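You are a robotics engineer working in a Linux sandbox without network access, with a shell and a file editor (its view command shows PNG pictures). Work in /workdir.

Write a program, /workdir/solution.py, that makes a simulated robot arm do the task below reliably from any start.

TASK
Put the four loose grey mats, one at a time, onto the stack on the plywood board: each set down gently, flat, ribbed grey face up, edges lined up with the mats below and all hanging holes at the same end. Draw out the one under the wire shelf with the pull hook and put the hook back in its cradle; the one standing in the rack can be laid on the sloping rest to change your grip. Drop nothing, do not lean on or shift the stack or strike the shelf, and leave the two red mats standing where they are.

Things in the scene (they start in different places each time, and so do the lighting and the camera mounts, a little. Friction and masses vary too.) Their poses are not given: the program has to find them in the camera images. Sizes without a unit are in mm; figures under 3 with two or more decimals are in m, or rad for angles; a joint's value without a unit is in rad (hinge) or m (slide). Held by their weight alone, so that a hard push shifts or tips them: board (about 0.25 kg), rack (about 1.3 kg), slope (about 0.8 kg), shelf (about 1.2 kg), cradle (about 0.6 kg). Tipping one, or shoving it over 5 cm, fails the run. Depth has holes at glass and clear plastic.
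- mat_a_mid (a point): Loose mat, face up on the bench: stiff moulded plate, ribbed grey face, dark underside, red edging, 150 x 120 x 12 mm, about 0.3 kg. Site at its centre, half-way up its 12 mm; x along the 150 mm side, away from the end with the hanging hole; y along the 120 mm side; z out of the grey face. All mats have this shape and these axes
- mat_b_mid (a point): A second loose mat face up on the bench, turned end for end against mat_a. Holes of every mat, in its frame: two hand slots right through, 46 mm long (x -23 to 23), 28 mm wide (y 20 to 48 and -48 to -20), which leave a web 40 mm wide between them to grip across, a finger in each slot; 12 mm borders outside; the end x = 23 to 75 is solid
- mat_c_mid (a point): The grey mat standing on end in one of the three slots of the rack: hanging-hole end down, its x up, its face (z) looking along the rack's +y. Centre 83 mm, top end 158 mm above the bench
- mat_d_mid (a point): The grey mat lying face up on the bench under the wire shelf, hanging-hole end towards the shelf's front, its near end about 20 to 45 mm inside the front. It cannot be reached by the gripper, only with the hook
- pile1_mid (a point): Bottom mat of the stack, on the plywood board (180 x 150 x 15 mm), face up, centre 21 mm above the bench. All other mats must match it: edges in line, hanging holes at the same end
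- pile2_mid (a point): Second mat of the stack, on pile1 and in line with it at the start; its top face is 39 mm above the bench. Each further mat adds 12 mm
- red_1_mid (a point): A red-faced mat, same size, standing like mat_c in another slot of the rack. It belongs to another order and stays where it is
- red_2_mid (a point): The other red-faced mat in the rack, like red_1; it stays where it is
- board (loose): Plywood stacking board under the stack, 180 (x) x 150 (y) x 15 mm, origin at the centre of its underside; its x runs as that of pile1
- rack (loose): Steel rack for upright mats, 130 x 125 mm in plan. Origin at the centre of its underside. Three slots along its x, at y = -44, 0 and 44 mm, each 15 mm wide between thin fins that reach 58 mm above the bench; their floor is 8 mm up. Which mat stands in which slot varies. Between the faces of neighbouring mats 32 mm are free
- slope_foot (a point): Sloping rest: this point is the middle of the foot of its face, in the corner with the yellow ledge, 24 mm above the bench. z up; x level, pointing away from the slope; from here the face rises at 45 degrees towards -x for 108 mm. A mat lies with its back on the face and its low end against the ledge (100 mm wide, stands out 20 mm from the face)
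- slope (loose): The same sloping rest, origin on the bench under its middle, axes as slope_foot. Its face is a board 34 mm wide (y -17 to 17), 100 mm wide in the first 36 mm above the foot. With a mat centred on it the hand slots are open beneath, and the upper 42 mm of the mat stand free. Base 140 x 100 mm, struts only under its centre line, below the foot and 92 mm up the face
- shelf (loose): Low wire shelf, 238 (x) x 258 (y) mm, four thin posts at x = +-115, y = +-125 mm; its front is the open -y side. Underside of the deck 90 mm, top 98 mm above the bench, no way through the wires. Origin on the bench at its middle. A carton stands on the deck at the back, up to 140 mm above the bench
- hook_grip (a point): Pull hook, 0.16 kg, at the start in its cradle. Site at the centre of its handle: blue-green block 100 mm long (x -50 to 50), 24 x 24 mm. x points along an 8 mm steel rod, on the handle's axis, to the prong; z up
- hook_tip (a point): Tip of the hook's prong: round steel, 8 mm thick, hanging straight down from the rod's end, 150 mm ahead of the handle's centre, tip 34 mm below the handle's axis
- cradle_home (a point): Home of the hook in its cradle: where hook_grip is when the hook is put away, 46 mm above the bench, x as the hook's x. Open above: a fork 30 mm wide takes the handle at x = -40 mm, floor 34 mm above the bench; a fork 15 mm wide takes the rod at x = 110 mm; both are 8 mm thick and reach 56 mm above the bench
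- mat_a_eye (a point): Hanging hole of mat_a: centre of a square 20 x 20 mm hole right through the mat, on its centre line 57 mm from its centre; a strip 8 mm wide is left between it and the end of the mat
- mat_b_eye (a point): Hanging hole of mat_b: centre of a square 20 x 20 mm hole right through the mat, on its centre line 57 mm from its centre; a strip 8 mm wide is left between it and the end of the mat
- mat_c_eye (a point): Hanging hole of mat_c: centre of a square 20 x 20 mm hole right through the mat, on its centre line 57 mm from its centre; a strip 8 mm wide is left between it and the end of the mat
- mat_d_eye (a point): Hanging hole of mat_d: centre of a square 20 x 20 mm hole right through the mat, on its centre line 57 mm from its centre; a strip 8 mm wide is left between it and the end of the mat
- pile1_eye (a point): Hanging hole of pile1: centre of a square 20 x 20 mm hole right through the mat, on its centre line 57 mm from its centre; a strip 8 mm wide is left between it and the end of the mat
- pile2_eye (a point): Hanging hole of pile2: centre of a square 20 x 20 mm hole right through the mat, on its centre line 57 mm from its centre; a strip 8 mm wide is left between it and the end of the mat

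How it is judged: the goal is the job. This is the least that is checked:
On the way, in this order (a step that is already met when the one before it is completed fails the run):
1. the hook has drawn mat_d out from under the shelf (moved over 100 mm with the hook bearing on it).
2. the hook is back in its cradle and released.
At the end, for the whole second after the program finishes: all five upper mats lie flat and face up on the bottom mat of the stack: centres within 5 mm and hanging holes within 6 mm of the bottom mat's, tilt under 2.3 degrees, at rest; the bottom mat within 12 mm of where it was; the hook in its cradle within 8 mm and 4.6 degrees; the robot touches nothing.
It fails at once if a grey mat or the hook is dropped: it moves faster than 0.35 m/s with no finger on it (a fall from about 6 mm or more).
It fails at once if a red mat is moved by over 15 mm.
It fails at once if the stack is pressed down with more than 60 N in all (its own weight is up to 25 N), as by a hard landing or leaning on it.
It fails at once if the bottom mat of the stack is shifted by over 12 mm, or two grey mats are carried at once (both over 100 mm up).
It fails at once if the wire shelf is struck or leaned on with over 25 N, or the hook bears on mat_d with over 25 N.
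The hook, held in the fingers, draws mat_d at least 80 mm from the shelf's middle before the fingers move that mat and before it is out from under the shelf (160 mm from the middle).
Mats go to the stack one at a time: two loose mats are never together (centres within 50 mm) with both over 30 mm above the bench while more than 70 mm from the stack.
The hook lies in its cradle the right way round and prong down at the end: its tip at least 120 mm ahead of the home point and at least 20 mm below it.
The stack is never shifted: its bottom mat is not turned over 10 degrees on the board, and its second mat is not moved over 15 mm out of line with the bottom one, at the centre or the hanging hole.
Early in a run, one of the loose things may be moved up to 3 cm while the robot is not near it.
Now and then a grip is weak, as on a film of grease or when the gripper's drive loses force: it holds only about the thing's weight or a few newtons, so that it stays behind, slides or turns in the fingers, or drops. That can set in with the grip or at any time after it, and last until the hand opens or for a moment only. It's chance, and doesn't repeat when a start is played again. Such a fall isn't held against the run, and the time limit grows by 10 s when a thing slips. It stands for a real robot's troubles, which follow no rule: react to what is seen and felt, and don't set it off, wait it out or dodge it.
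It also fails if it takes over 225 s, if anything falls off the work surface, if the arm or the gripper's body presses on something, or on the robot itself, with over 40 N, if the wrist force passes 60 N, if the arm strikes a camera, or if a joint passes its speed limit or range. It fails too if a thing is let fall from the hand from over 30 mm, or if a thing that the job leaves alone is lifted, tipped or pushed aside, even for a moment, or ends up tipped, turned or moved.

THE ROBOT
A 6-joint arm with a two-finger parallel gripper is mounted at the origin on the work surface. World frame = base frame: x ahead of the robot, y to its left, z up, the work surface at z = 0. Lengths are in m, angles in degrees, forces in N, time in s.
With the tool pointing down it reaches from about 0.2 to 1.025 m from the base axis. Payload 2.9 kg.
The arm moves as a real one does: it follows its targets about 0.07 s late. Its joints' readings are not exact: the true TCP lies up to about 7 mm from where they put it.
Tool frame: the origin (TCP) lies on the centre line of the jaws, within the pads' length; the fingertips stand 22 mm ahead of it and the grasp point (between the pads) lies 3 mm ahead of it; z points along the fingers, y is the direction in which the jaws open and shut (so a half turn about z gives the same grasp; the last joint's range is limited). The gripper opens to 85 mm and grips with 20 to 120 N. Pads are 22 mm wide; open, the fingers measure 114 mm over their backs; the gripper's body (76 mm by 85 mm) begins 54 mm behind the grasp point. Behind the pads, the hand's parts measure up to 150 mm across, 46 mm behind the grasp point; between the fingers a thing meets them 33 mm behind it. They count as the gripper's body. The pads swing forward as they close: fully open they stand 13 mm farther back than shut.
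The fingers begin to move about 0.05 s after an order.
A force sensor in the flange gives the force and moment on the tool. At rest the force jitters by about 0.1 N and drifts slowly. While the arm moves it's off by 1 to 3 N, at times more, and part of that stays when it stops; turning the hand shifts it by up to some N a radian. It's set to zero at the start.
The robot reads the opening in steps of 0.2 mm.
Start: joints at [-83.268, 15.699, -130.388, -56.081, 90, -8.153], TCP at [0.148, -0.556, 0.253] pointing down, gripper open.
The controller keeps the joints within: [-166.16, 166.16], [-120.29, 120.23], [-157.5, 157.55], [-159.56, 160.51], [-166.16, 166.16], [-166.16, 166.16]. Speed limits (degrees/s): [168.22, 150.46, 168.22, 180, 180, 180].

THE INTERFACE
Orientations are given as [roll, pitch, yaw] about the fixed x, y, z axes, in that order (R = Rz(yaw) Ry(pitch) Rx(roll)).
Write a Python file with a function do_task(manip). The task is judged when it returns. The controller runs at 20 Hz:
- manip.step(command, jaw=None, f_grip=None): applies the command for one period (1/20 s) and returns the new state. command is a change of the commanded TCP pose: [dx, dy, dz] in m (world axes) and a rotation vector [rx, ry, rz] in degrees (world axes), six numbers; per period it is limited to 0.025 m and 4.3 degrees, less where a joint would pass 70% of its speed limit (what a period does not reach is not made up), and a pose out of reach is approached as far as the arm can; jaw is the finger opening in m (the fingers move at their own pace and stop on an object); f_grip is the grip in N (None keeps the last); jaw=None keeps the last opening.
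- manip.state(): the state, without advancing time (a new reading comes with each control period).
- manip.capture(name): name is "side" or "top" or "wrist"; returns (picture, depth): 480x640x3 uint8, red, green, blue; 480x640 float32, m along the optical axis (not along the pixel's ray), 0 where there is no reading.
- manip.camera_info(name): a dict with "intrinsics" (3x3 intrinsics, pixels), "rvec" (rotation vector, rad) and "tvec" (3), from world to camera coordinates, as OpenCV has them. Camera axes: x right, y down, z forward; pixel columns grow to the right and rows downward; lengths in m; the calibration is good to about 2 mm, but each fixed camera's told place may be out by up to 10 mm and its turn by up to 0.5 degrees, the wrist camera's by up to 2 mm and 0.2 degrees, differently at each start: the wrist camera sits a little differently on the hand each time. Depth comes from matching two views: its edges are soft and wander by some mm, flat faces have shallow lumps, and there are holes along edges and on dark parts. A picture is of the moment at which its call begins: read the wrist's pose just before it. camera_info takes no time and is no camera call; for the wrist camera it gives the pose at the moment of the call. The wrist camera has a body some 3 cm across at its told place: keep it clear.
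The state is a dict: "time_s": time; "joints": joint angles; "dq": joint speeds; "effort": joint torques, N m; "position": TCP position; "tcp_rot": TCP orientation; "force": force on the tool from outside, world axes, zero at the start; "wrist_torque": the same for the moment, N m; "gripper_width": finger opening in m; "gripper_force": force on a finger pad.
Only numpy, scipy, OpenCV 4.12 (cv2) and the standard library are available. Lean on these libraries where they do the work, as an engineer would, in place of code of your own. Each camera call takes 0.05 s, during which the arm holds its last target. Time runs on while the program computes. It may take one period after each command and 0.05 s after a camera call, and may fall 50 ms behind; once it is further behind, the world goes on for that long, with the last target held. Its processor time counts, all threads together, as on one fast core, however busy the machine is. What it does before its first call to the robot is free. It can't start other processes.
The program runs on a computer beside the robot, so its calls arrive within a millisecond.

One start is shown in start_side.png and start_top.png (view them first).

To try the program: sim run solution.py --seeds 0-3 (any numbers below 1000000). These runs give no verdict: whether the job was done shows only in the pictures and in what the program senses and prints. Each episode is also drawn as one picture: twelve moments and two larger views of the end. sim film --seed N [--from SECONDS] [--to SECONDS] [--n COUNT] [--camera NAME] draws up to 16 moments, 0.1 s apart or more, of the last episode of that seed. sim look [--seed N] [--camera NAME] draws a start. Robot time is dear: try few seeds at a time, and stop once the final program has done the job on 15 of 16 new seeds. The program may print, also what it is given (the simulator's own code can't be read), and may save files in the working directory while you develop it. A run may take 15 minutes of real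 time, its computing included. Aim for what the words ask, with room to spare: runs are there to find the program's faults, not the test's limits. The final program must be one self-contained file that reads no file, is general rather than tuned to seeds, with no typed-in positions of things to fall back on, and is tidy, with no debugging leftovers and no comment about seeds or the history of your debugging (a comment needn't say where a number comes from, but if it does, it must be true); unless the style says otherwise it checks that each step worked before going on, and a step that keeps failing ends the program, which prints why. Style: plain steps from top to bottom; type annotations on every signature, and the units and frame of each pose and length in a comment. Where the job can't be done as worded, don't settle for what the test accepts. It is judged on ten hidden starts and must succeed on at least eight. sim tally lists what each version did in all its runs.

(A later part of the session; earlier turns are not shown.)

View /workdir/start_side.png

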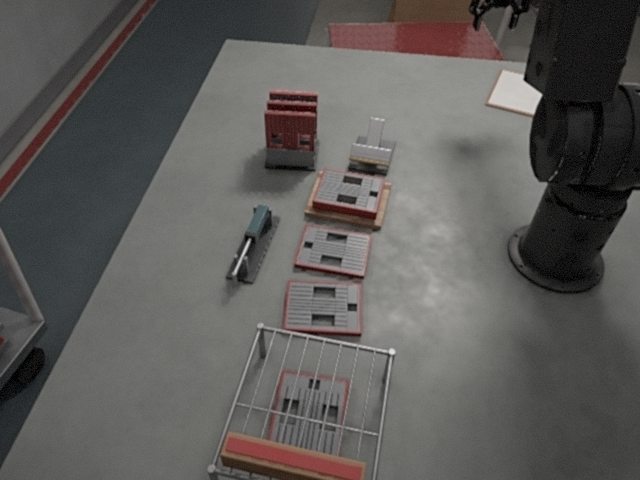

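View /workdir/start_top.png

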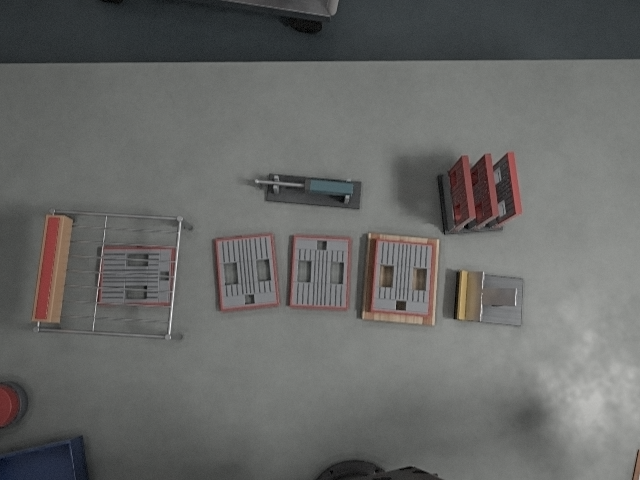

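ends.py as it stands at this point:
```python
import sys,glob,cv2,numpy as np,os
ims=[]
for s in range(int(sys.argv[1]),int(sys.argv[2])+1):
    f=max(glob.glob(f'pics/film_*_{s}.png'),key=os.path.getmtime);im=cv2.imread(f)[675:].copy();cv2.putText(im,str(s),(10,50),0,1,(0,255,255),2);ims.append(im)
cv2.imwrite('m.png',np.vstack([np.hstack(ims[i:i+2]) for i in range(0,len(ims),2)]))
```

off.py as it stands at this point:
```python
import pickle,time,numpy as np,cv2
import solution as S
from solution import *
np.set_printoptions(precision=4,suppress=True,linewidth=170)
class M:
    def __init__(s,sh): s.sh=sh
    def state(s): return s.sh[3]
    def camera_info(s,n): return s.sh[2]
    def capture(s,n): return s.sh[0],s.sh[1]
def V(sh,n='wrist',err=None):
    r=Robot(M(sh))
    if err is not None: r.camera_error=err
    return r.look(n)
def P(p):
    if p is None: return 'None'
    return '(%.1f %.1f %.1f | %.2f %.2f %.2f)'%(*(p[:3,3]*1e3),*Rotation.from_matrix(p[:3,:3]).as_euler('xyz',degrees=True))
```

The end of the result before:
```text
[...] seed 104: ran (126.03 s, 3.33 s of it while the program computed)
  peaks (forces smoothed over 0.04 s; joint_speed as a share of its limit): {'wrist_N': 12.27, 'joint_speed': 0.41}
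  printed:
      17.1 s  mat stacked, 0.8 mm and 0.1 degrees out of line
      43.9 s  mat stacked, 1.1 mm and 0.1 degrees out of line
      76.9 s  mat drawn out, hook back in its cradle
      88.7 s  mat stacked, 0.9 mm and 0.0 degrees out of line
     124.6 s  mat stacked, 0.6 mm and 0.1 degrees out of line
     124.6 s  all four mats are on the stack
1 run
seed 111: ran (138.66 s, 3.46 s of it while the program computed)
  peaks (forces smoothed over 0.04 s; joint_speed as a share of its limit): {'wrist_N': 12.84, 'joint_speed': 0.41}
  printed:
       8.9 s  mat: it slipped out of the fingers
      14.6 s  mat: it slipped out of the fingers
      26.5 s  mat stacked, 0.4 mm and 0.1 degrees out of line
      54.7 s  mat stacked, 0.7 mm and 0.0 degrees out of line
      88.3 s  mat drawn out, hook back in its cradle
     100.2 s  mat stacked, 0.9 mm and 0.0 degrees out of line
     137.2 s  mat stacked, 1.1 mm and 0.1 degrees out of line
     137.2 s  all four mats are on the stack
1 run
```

```bash
cd /workdir; md5sum solution.py; for s in 200-203 204-207; do sim run solution.py --seeds $s | grep -v "picture\|printed"; done; python3 ends.py 200 207
```

View /workdir/m.png

```text
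1f41e5288e28ceca534a04ee8463af5c  solution.py
seed 200: ran (127.22 s, 2.87 s of it while the program computed)
  peaks (forces smoothed over 0.04 s; joint_speed as a share of its limit): {'wrist_N': 11.8, 'joint_speed': 0.41}
      16.9 s  mat stacked, 0.3 mm and 0.0 degrees out of line
      43.9 s  mat stacked, 0.6 mm and 0.1 degrees out of line
      77.3 s  mat drawn out, hook back in its cradle
      89.3 s  mat stacked, 0.6 mm and 0.0 degrees out of line
     125.8 s  mat stacked, 0.5 mm and 0.1 degrees out of line
     125.8 s  all four mats are on the stack
seed 201: ran (126.18 s, 3.33 s of it while the program computed)
  peaks (forces smoothed over 0.04 s; joint_speed as a share of its limit): {'wrist_N': 11.93, 'joint_speed': 0.41}
      16.6 s  mat stacked, 0.7 mm and 0.1 degrees out of line
      43.1 s  mat stacked, 0.9 mm and 0.1 degrees out of line
      77.3 s  mat drawn out, hook back in its cradle
      89.1 s  mat stacked, 0.9 mm and 0.1 degrees out of line
     124.7 s  mat stacked, 0.5 mm and 0.1 degrees out of line
     124.7 s  all four mats are on the stack
seed 202: ran (127.03 s, 3.53 s of it while the program computed)
  peaks (forces smoothed over 0.04 s; joint_speed as a share of its limit): {'wrist_N': 8.71, 'joint_speed': 0.41}
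      15.9 s  mat stacked, 0.8 mm and 0.1 degrees out of line
      42.7 s  mat stacked, 0.8 mm and 0.0 degrees out of line
      77.4 s  mat drawn out, hook back in its cradle
      89.8 s  mat stacked, 1.0 mm and 0.0 degrees out of line
     125.6 s  mat stacked, 0.5 mm and 0.1 degrees out of line
     125.6 s  all four mats are on the stack
seed 203: ran (125.92 s, 2.82 s of it while the program computed)
  peaks (forces smoothed over 0.04 s; joint_speed as a share of its limit): {'wrist_N': 8.47, 'joint_speed': 0.41}
      16.9 s  mat stacked, 0.4 mm and 0.1 degrees out of line
      43.8 s  mat stacked, 1.0 mm and 0.1 degrees out of line
      76.0 s  mat drawn out, hook back in its cradle
      88.6 s  mat stacked, 1.2 mm and 0.1 degrees out of line
     124.6 s  mat stacked, 0.6 mm and 0.1 degrees out of line
     124.6 s  all four mats are on the stack
4 run
seed 204: ran (137.02 s, 3.67 s of it while the program computed)
  peaks (forces smoothed over 0.04 s; joint_speed as a share of its limit): {'wrist_N': 11.98, 'joint_speed': 0.41}
      16.0 s  mat stacked, 0.3 mm and 0.0 degrees out of line
      43.6 s  mat stacked, 0.7 mm and 0.1 degrees out of line
      76.8 s  mat drawn out, hook back in its cradle
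      81.3 s  mat: it slipped out of the fingers
      86.9 s  mat: it slipped out of the fingers
     100.0 s  mat stacked, 0.6 mm and 0.0 degrees out of line
     135.6 s  mat stacked, 0.6 mm and 0.1 degrees out of line
     135.6 s  all four mats are on the stack
seed 205: ran (122.19 s, 2.99 s of it while the program computed)
  peaks (forces smoothed over 0.04 s; joint_speed as a share of its limit): {'wrist_N': 12.24, 'joint_speed': 0.41}
      15.7 s  mat stacked, 0.6 mm and 0.0 degrees out of line
      42.8 s  mat stacked, 1.0 mm and 0.0 degrees out of line
      74.1 s  mat drawn out, hook back in its cradle
      86.2 s  mat stacked, 0.7 mm and 0.0 degrees out of line
     120.7 s  mat stacked, 0.8 mm and 0.1 degrees out of line
     120.7 s  all four mats are on the stack
seed 206: ran (127.19 s, 3.49 s of it while the program computed)
  peaks (forces smoothed over 0.04 s; joint_speed as a share of its limit): {'wrist_N': 12.75, 'joint_speed': 0.41}
      15.8 s  mat stacked, 0.6 mm and 0.1 degrees out of line
      44.8 s  mat stacked, 1.0 mm and 0.0 degrees out of line
      77.7 s  mat drawn out, hook back in its cradle
      89.6 s  mat stacked, 0.9 mm and 0.0 degrees out of line
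     125.8 s  mat stacked, 0.5 mm and 0.1 degrees out of line
     125.8 s  all four mats are on the stack
seed 207: ran (126.11 s, 2.66 s of it while the program computed)
  peaks (forces smoothed over 0.04 s; joint_speed as a share of its limit): {'wrist_N': 12.46, 'joint_speed': 0.41}
      15.9 s  mat stacked, 0.5 mm and 0.0 degrees out of line
      43.3 s  mat stacked, 0.9 mm and 0.1 degrees out of line
      76.6 s  mat drawn out, hook back in its cradle
      88.2 s  mat stacked, 0.7 mm and 0.1 degrees out of line
     124.7 s  mat stacked, 0.6 mm and 0.1 degrees out of line
     124.7 s  all four mats are on the stack
4 run
```

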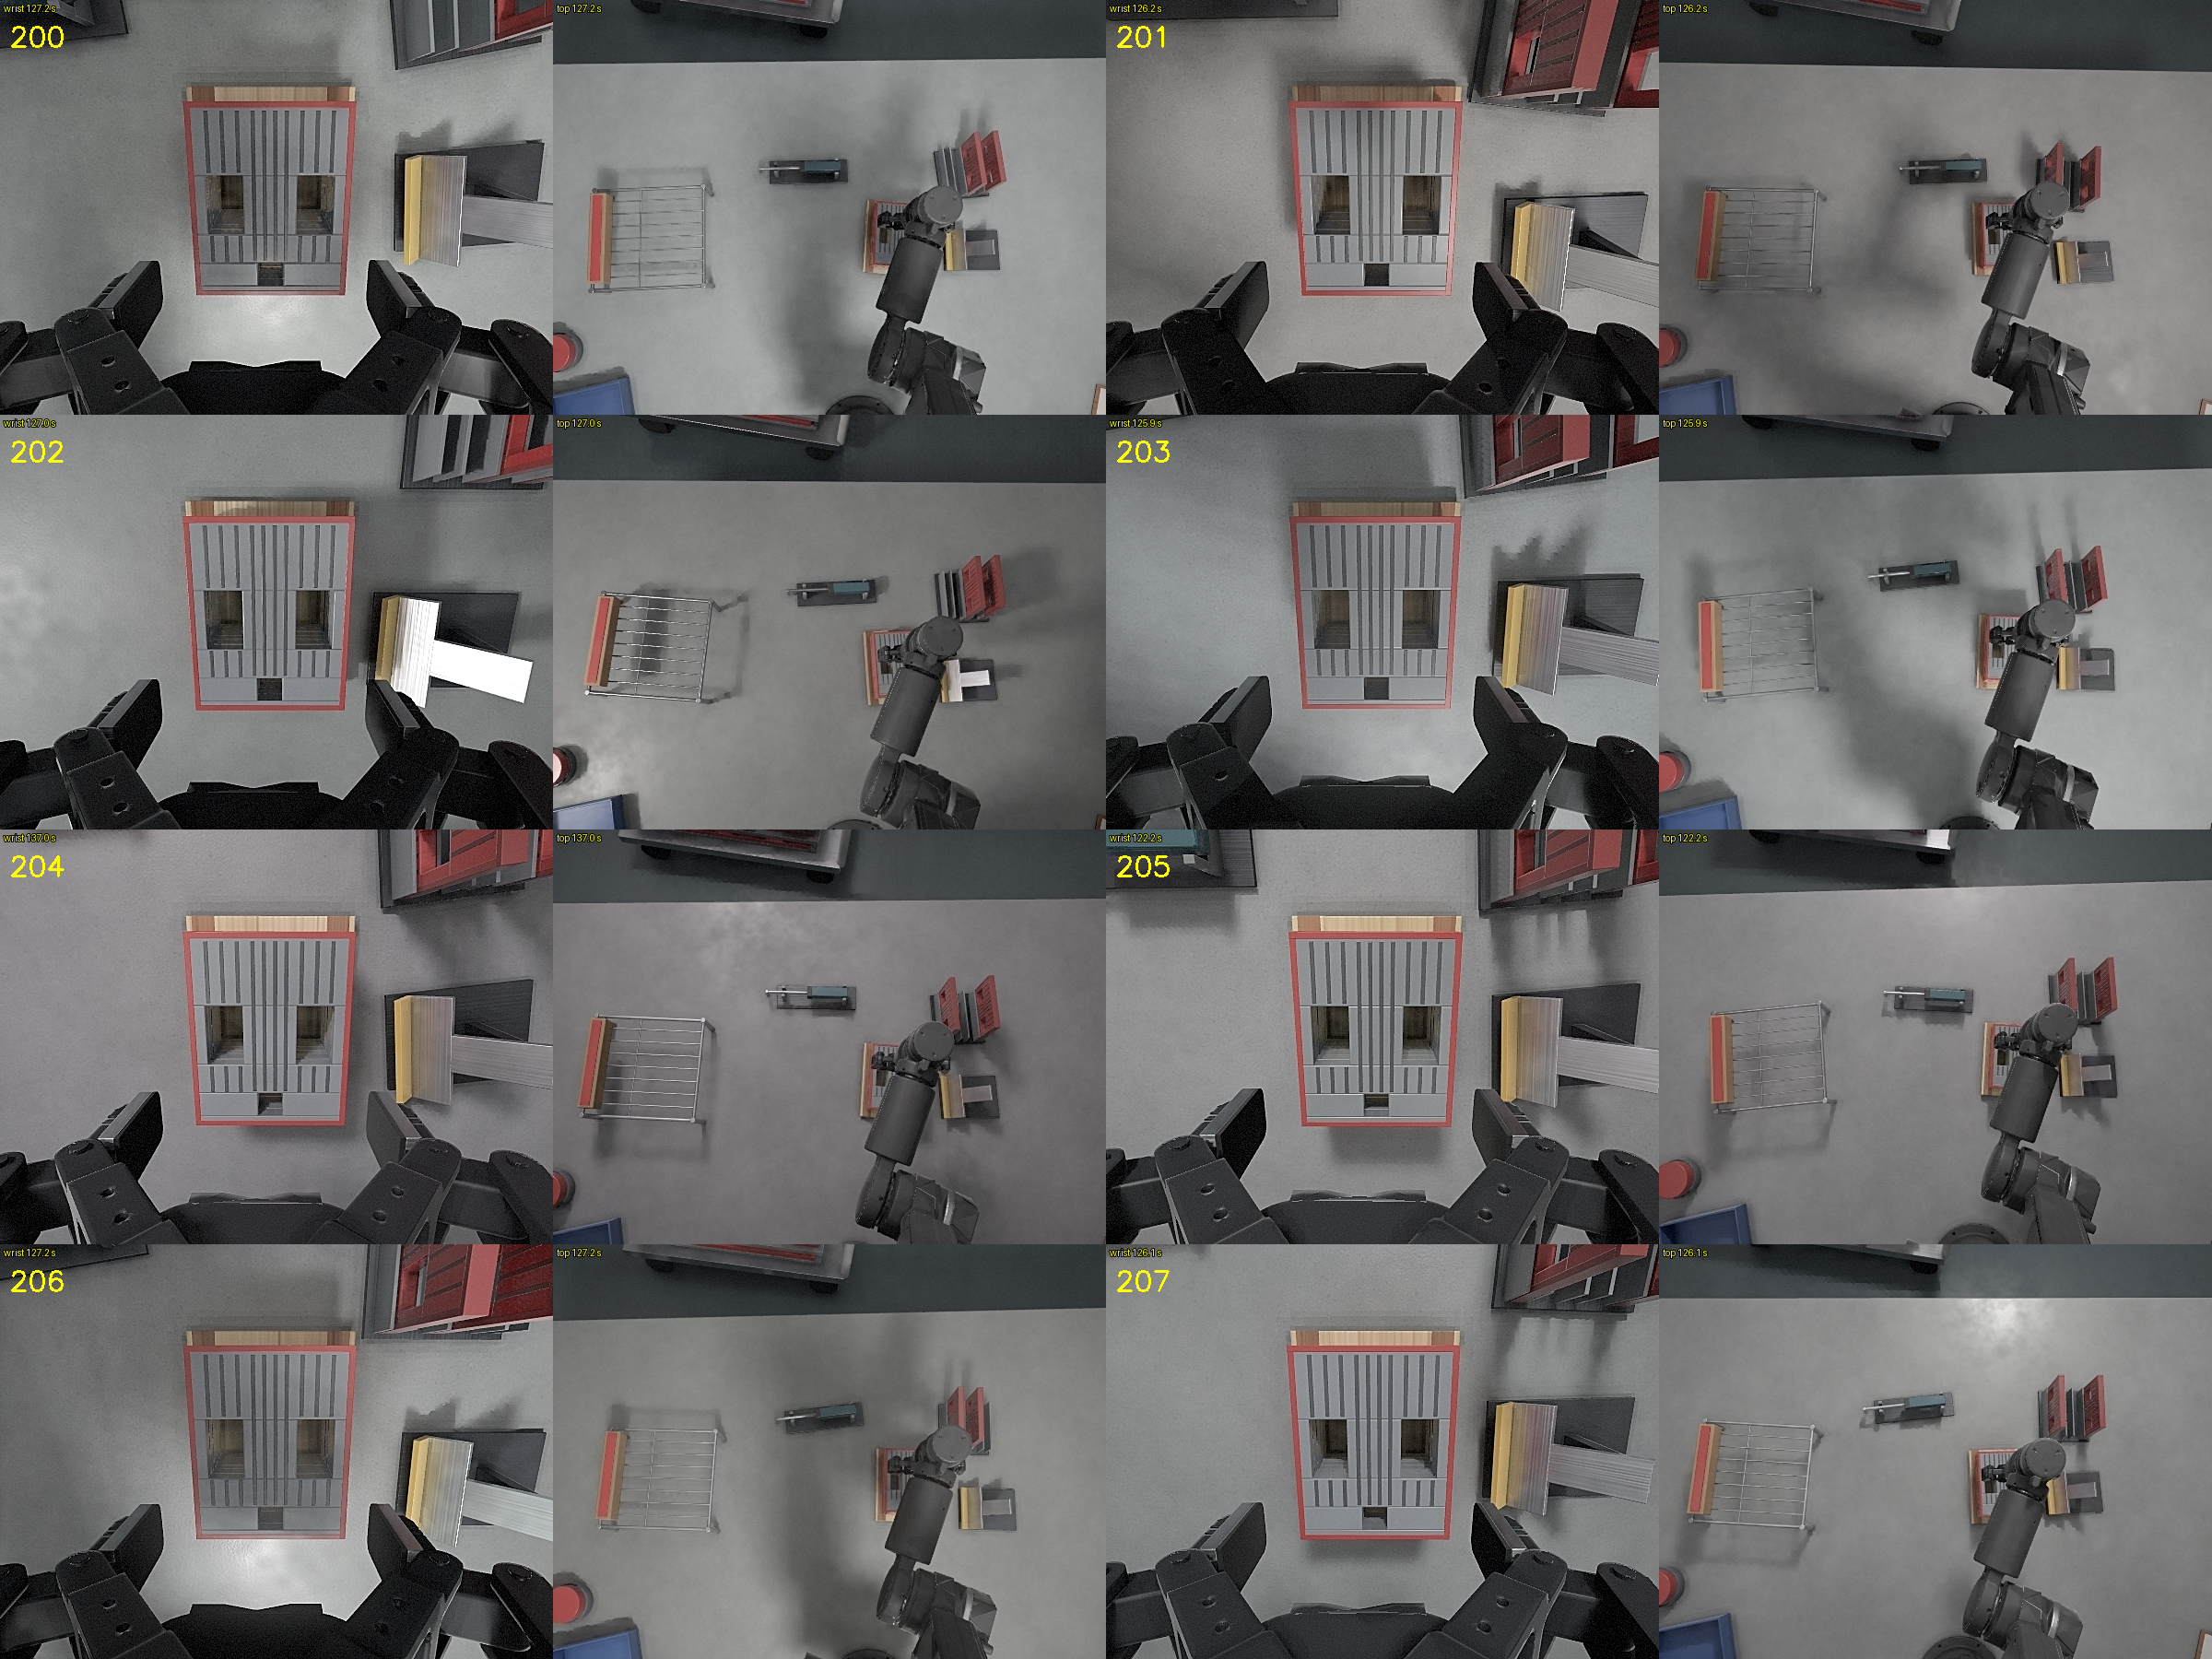

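```bash
cd /workdir; for s in 208-211 212-215; do sim run solution.py --seeds $s | grep -v "picture\|printed"; done; python3 ends.py 208 215; md5sum solution.py; sim tally solution.py | tail -20
```

View /workdir/m.png

```text
seed 208: ran (125.18 s, 2.88 s of it while the program computed)
  peaks (forces smoothed over 0.04 s; joint_speed as a share of its limit): {'wrist_N': 11.59, 'joint_speed': 0.41}
      16.8 s  mat stacked, 0.7 mm and 0.1 degrees out of line
      43.8 s  mat stacked, 1.0 mm and 0.1 degrees out of line
      75.7 s  mat drawn out, hook back in its cradle
      87.2 s  mat stacked, 1.1 mm and 0.1 degrees out of line
     123.7 s  mat stacked, 0.6 mm and 0.1 degrees out of line
     123.7 s  all four mats are on the stack
seed 209: ran (127.87 s, 2.67 s of it while the program computed)
  peaks (forces smoothed over 0.04 s; joint_speed as a share of its limit): {'wrist_N': 11.9, 'joint_speed': 0.41}
      17.3 s  mat stacked, 0.5 mm and 0.1 degrees out of line
      45.0 s  mat stacked, 0.9 mm and 0.1 degrees out of line
      77.9 s  mat drawn out, hook back in its cradle
      90.7 s  mat stacked, 1.2 mm and 0.0 degrees out of line
     126.5 s  mat stacked, 0.6 mm and 0.2 degrees out of line
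     126.5 s  all four mats are on the stack
seed 210: ran (131.25 s, 3.1 s of it while the program computed)
  peaks (forces smoothed over 0.04 s; joint_speed as a share of its limit): {'wrist_N': 12.54, 'joint_speed': 0.42}
      15.3 s  mat stacked, 0.6 mm and 0.1 degrees out of line
      43.0 s  mat stacked, 0.9 mm and 0.1 degrees out of line
      76.5 s  mat drawn out, hook back in its cradle
      81.1 s  mat: it slipped out of the fingers
      93.9 s  mat stacked, 0.8 mm and 0.0 degrees out of line
     129.8 s  mat stacked, 0.5 mm and 0.1 degrees out of line
     129.8 s  all four mats are on the stack
seed 211: ran (126.11 s, 2.71 s of it while the program computed)
  peaks (forces smoothed over 0.04 s; joint_speed as a share of its limit): {'wrist_N': 12.58, 'joint_speed': 0.41}
      15.5 s  mat stacked, 0.4 mm and 0.1 degrees out of line
      43.1 s  mat stacked, 1.0 mm and 0.1 degrees out of line
      76.5 s  mat drawn out, hook back in its cradle
      88.7 s  mat stacked, 0.9 mm and 0.1 degrees out of line
     124.7 s  mat stacked, 0.7 mm and 0.1 degrees out of line
     124.7 s  all four mats are on the stack
4 run
seed 212: ran (126.82 s, 3.32 s of it while the program computed)
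  peaks (forces smoothed over 0.04 s; joint_speed as a share of its limit): {'wrist_N': 11.95, 'joint_speed': 0.41}
      16.8 s  mat stacked, 0.5 mm and 0.0 degrees out of line
      44.2 s  mat stacked, 0.8 mm and 0.0 degrees out of line
      77.2 s  mat drawn out, hook back in its cradle
      88.9 s  mat stacked, 0.8 mm and 0.0 degrees out of line
     125.4 s  mat stacked, 0.5 mm and 0.1 degrees out of line
     125.4 s  all four mats are on the stack
seed 213: ran (126.55 s, 2.95 s of it while the program computed)
  peaks (forces smoothed over 0.04 s; joint_speed as a share of its limit): {'wrist_N': 11.89, 'joint_speed': 0.42}
      16.8 s  mat stacked, 0.3 mm and 0.1 degrees out of line
      43.3 s  mat stacked, 0.9 mm and 0.0 degrees out of line
      77.8 s  mat drawn out, hook back in its cradle
      90.2 s  mat stacked, 0.9 mm and 0.1 degrees out of line
     125.1 s  mat stacked, 0.5 mm and 0.1 degrees out of line
     125.1 s  all four mats are on the stack
seed 214: ran (134.1 s, 3.45 s of it while the program computed)
  peaks (forces smoothed over 0.04 s; joint_speed as a share of its limit): {'wrist_N': 12.2, 'joint_speed': 0.41}
       9.7 s  mat: it slipped out of the fingers
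      24.4 s  mat stacked, 0.7 mm and 0.1 degrees out of line
      51.4 s  mat stacked, 1.2 mm and 0.1 degrees out of line
      85.2 s  mat drawn out, hook back in its cradle
      97.1 s  mat stacked, 1.0 mm and 0.1 degrees out of line
     132.7 s  mat stacked, 0.8 mm and 0.0 degrees out of line
     132.7 s  all four mats are on the stack
seed 215: ran (125.73 s, 3.28 s of it while the program computed)
  peaks (forces smoothed over 0.04 s; joint_speed as a share of its limit): {'wrist_N': 12.52, 'joint_speed': 0.41}
      16.6 s  mat stacked, 0.6 mm and 0.1 degrees out of line
      43.3 s  mat stacked, 0.5 mm and 0.1 degrees out of line
      77.2 s  mat drawn out, hook back in its cradle
      89.2 s  mat stacked, 0.4 mm and 0.0 degrees out of line
     124.3 s  mat stacked, 0.8 mm and 0.1 degrees out of line
     124.3 s  all four mats are on the stack
4 run
1f41e5288e28ceca534a04ee8463af5c  solution.py
versions 1-4: 15 runs
version 5, p2.py: 56 runs, on seeds 0-55; peak wrist force 0 N, highest fall 0 mm, largest shift of a thing to be left alone 0 mm
version 6, dev.py: 1 runs, on seeds 0; peak wrist force 9 N, highest fall 0 mm, largest shift of a thing to be left alone 0 mm
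version 7, dev.py: 1 runs, on seeds 5; peak wrist force 10 N, highest fall 0 mm, largest shift of a thing to be left alone 2 mm
version 8, dev.py: 4 runs, on seeds 1-4; peak wrist force 10 N, highest fall 0 mm, largest shift of a thing to be left alone 3 mm
version 9, devA.py: 2 runs, on seeds 6-7; peak wrist force 12 N, highest fall 90 mm, largest shift of a thing to be left alone 18 mm
version 10, devB.py: 2 runs, on seeds 8-9; peak wrist force 13 N, highest fall 54 mm, largest shift of a thing to be left alone 4 mm
version 11, devA.py: 2 runs, on seeds 36,41; peak wrist force 12 N, highest fall 30 mm, largest shift of a thing to be left alone 7 mm
version 12, devB.py: 2 runs, on seeds 31,53; peak wrist force 13 N, highest fall 56 mm, largest shift of a thing to be left alone 3 mm
version 13, solution.py: 12 runs, on seeds 100-111; peak wrist force 22 N, highest fall 0 mm, largest shift of a thing to be left alone 3 mm
version 14, dev.py: 24 runs, on seeds 16-37,104,111; peak wrist force 1 N, highest fall 0 mm, largest shift of a thing to be left alone 0 mm
version 15, dev.py: 8 runs, on seeds 16,22,26-28,35,104,111; peak wrist force 2 N, highest fall 0 mm, largest shift of a thing to be left alone 0 mm
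version 16, solution.py as it stands: 18 runs, on seeds 104,111,200-215; peak wrist force 13 N, highest fall 1 mm, largest shift of a thing to be left alone 3 mm
```

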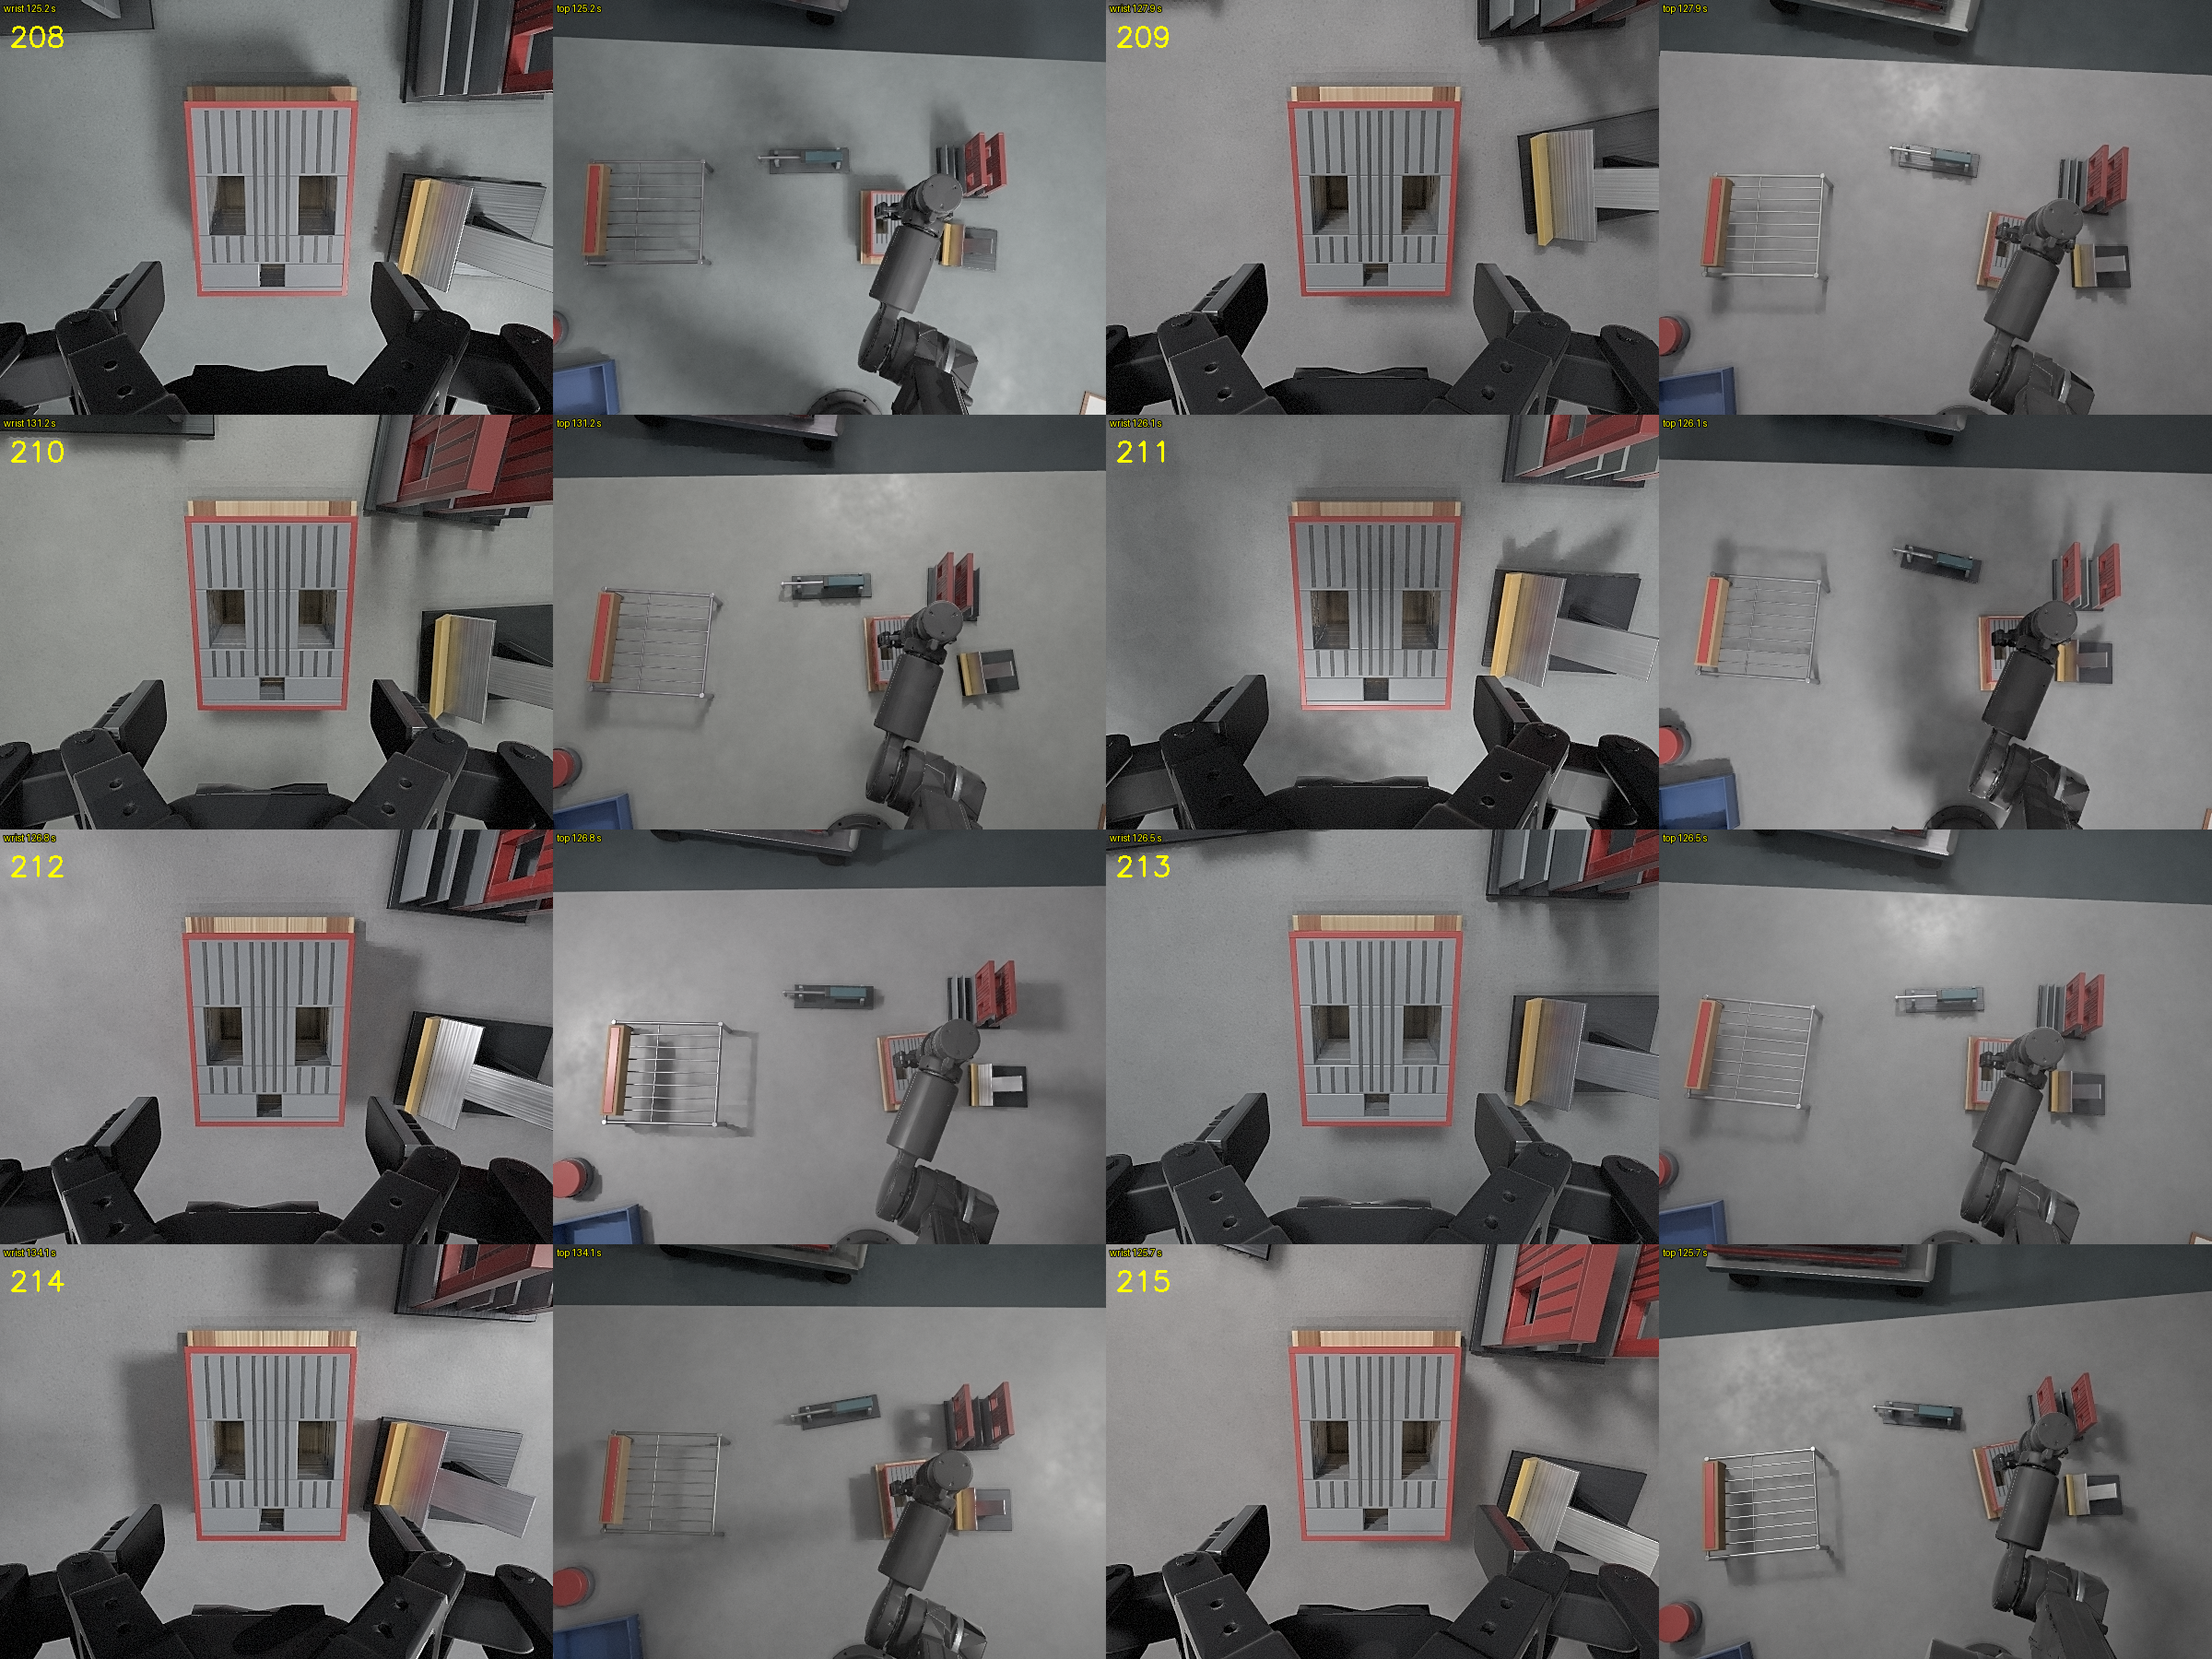

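```bash
cd /workdir; cat > t7.py <<'E'
from off import *
import glob
for seed in (1,2,3,4,8,9,41,53):
    L=lambda k:pickle.load(open(f'd/run_{seed}/{k}.pkl','rb'))
    n=len(glob.glob(f'd/run_{seed}/[0-9]*.pkl'));sc=survey(look_from_top(Robot(M(L(1)))))
    rack=sc.rack;print(seed)
    for k in range(20,n):
        sh=L(k);p=sh[3]['position']
        if abs(sh[2]['intrinsics'][0,0]-409)>5: continue
        v=V(sh)
        if p[0]>.55 and p[1]<-.05:
            c=v.cloud(1);l=transform(inv(rack),c);m=(abs(c[:,2]-.164)<.003)&(abs(l[:,0]-.035)<.02)&(abs(l[:,1])<.08)
            o=[np.median(l[m&(abs(l[:,1]-s)<.02),1])*1e3 if (m&(abs(l[:,1]-s)<.02)).sum()>50 else np.nan for s in np.array((-.044,0,.044))+.006]
            print('   rack tops y',k,np.round(o,1))
        elif p[2]>.19 and -.33<p[1]<-.05 and p[0]<.52 and abs(v.tool[2,2])>.95:
            s=find_slope(v,sc.slope)
            if s is not None: print('   slope',k,P(s))
E
python3 t7.py 2>/dev/null
```

```text
1
   slope 28 (447.6 -249.5 28.2 | 0.00 0.00 84.26)
   slope 29 (447.6 -250.0 28.0 | 0.00 0.00 84.15)
   rack tops y 30 [-47.5  -3.5  40. ]
   rack tops y 31 [-37.6  -5.4  38.2]
   slope 36 (447.8 -246.7 28.3 | 0.00 0.00 84.54)
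2
   slope 27 (443.8 -249.4 29.3 | 0.00 0.00 90.72)
   slope 28 (443.4 -250.1 28.8 | 0.00 0.00 90.56)
   rack tops y 29 [-40.2   3.2  47.1]
   rack tops y 30 [ nan  1.4 44.8]
   slope 35 (443.3 -246.5 29.4 | 0.00 0.00 90.96)
3
   slope 27 (450.4 -271.1 29.7 | 0.00 0.00 87.63)
   slope 28 (450.0 -271.9 29.7 | 0.00 0.00 87.82)
   rack tops y 29 [-40.5   3.2  46.9]
   rack tops y 30 [-40.4   3.    nan]
   slope 35 (450.0 -268.2 29.8 | 0.00 0.00 88.17)
4
   slope 27 (439.1 -268.2 27.5 | 0.00 0.00 90.37)
   slope 28 (437.4 -268.7 27.3 | 0.00 0.00 90.33)
   rack tops y 29 [-40.8   2.8  46.4]
   rack tops y 30 [-40.7   1.8  45.6]
   slope 35 (438.5 -265.7 27.7 | 0.00 0.00 90.78)
8
   slope 39 (429.5 -276.2 28.8 | 0.00 0.00 89.90)
   slope 40 (429.3 -276.5 28.1 | 0.00 0.00 89.74)
   rack tops y 41 [-34.3   9.2  53. ]
   rack tops y 42 [-33.8   9.6  46.2]
   rack tops y 43 [-34.    9.5  54.8]
   rack tops y 44 [-33.5   9.9  45.1]
   slope 50 (428.9 -274.1 28.8 | 0.00 0.00 90.37)
9
   slope 39 (448.4 -272.4 29.2 | 0.00 0.00 85.82)
   slope 40 (448.4 -273.1 28.9 | 0.00 0.00 85.15)
   rack tops y 41 [-47.6  -4.   39.4]
   rack tops y 42 [-41.7  -6.   37.2]
   rack tops y 43 [-46.8  -3.5  39.9]
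   rack tops y 44 [-35.9  -4.6  38.4]
   slope 50 (449.4 -268.4 29.3 | 0.00 0.00 85.38)
41
   slope 32 (452.8 -276.8 30.9 | 0.00 0.00 88.26)
   slope 33 (452.1 -277.9 30.1 | 0.00 0.00 88.30)
   rack tops y 34 [-42.8   0.1  43.8]
   rack tops y 35 [-43.1   0.   52.2]
   slope 43 (452.2 -283.5 31.0 | 0.00 0.00 88.06)
53
   slope 23 (445.4 -244.2 27.7 | 0.00 0.00 94.95)
   slope 46 (445.6 -244.1 27.8 | 0.00 0.00 94.86)
   slope 47 (445.6 -245.0 27.8 | 0.00 0.00 94.82)
   rack tops y 48 [-33.4  10.4  54.3]
   rack tops y 49 [-39.9   8.6  52.1]
   rack tops y 50 [-32.2  10.8  54.5]
   rack tops y 51 [-38.7   9.5  53. ]
   slope 55 (446.4 -224.4 27.8 | 0.00 0.00 95.27)
   slope 59 (445.3 -242.5 28.1 | 0.00 0.00 95.59)
   slope 60 (444.7 -243.1 27.8 | 0.00 0.00 95.71)
   slope 61 (444.6 -243.1 27.8 | 0.00 0.00 96.08)
   slope 62 (443.9 -243.0 27.8 | 0.00 0.00 96.16)
   slope 64 (445.2 -241.9 27.8 | 0.00 0.00 95.03)
```

```bash
cd /workdir; mkdir -p dev; for f in *; do case $f in solution.py|start_side.png|start_top.png|pics|dev) ;; *) mv "$f" dev/;; esac; done; ls; md5sum solution.py; grep -n -i "seed\|debug\|pickle\|open(" solution.py
```

```text
dev
pics
solution.py
start_side.png
start_top.png
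1f41e5288e28ceca534a04ee8463af5c  solution.py
```

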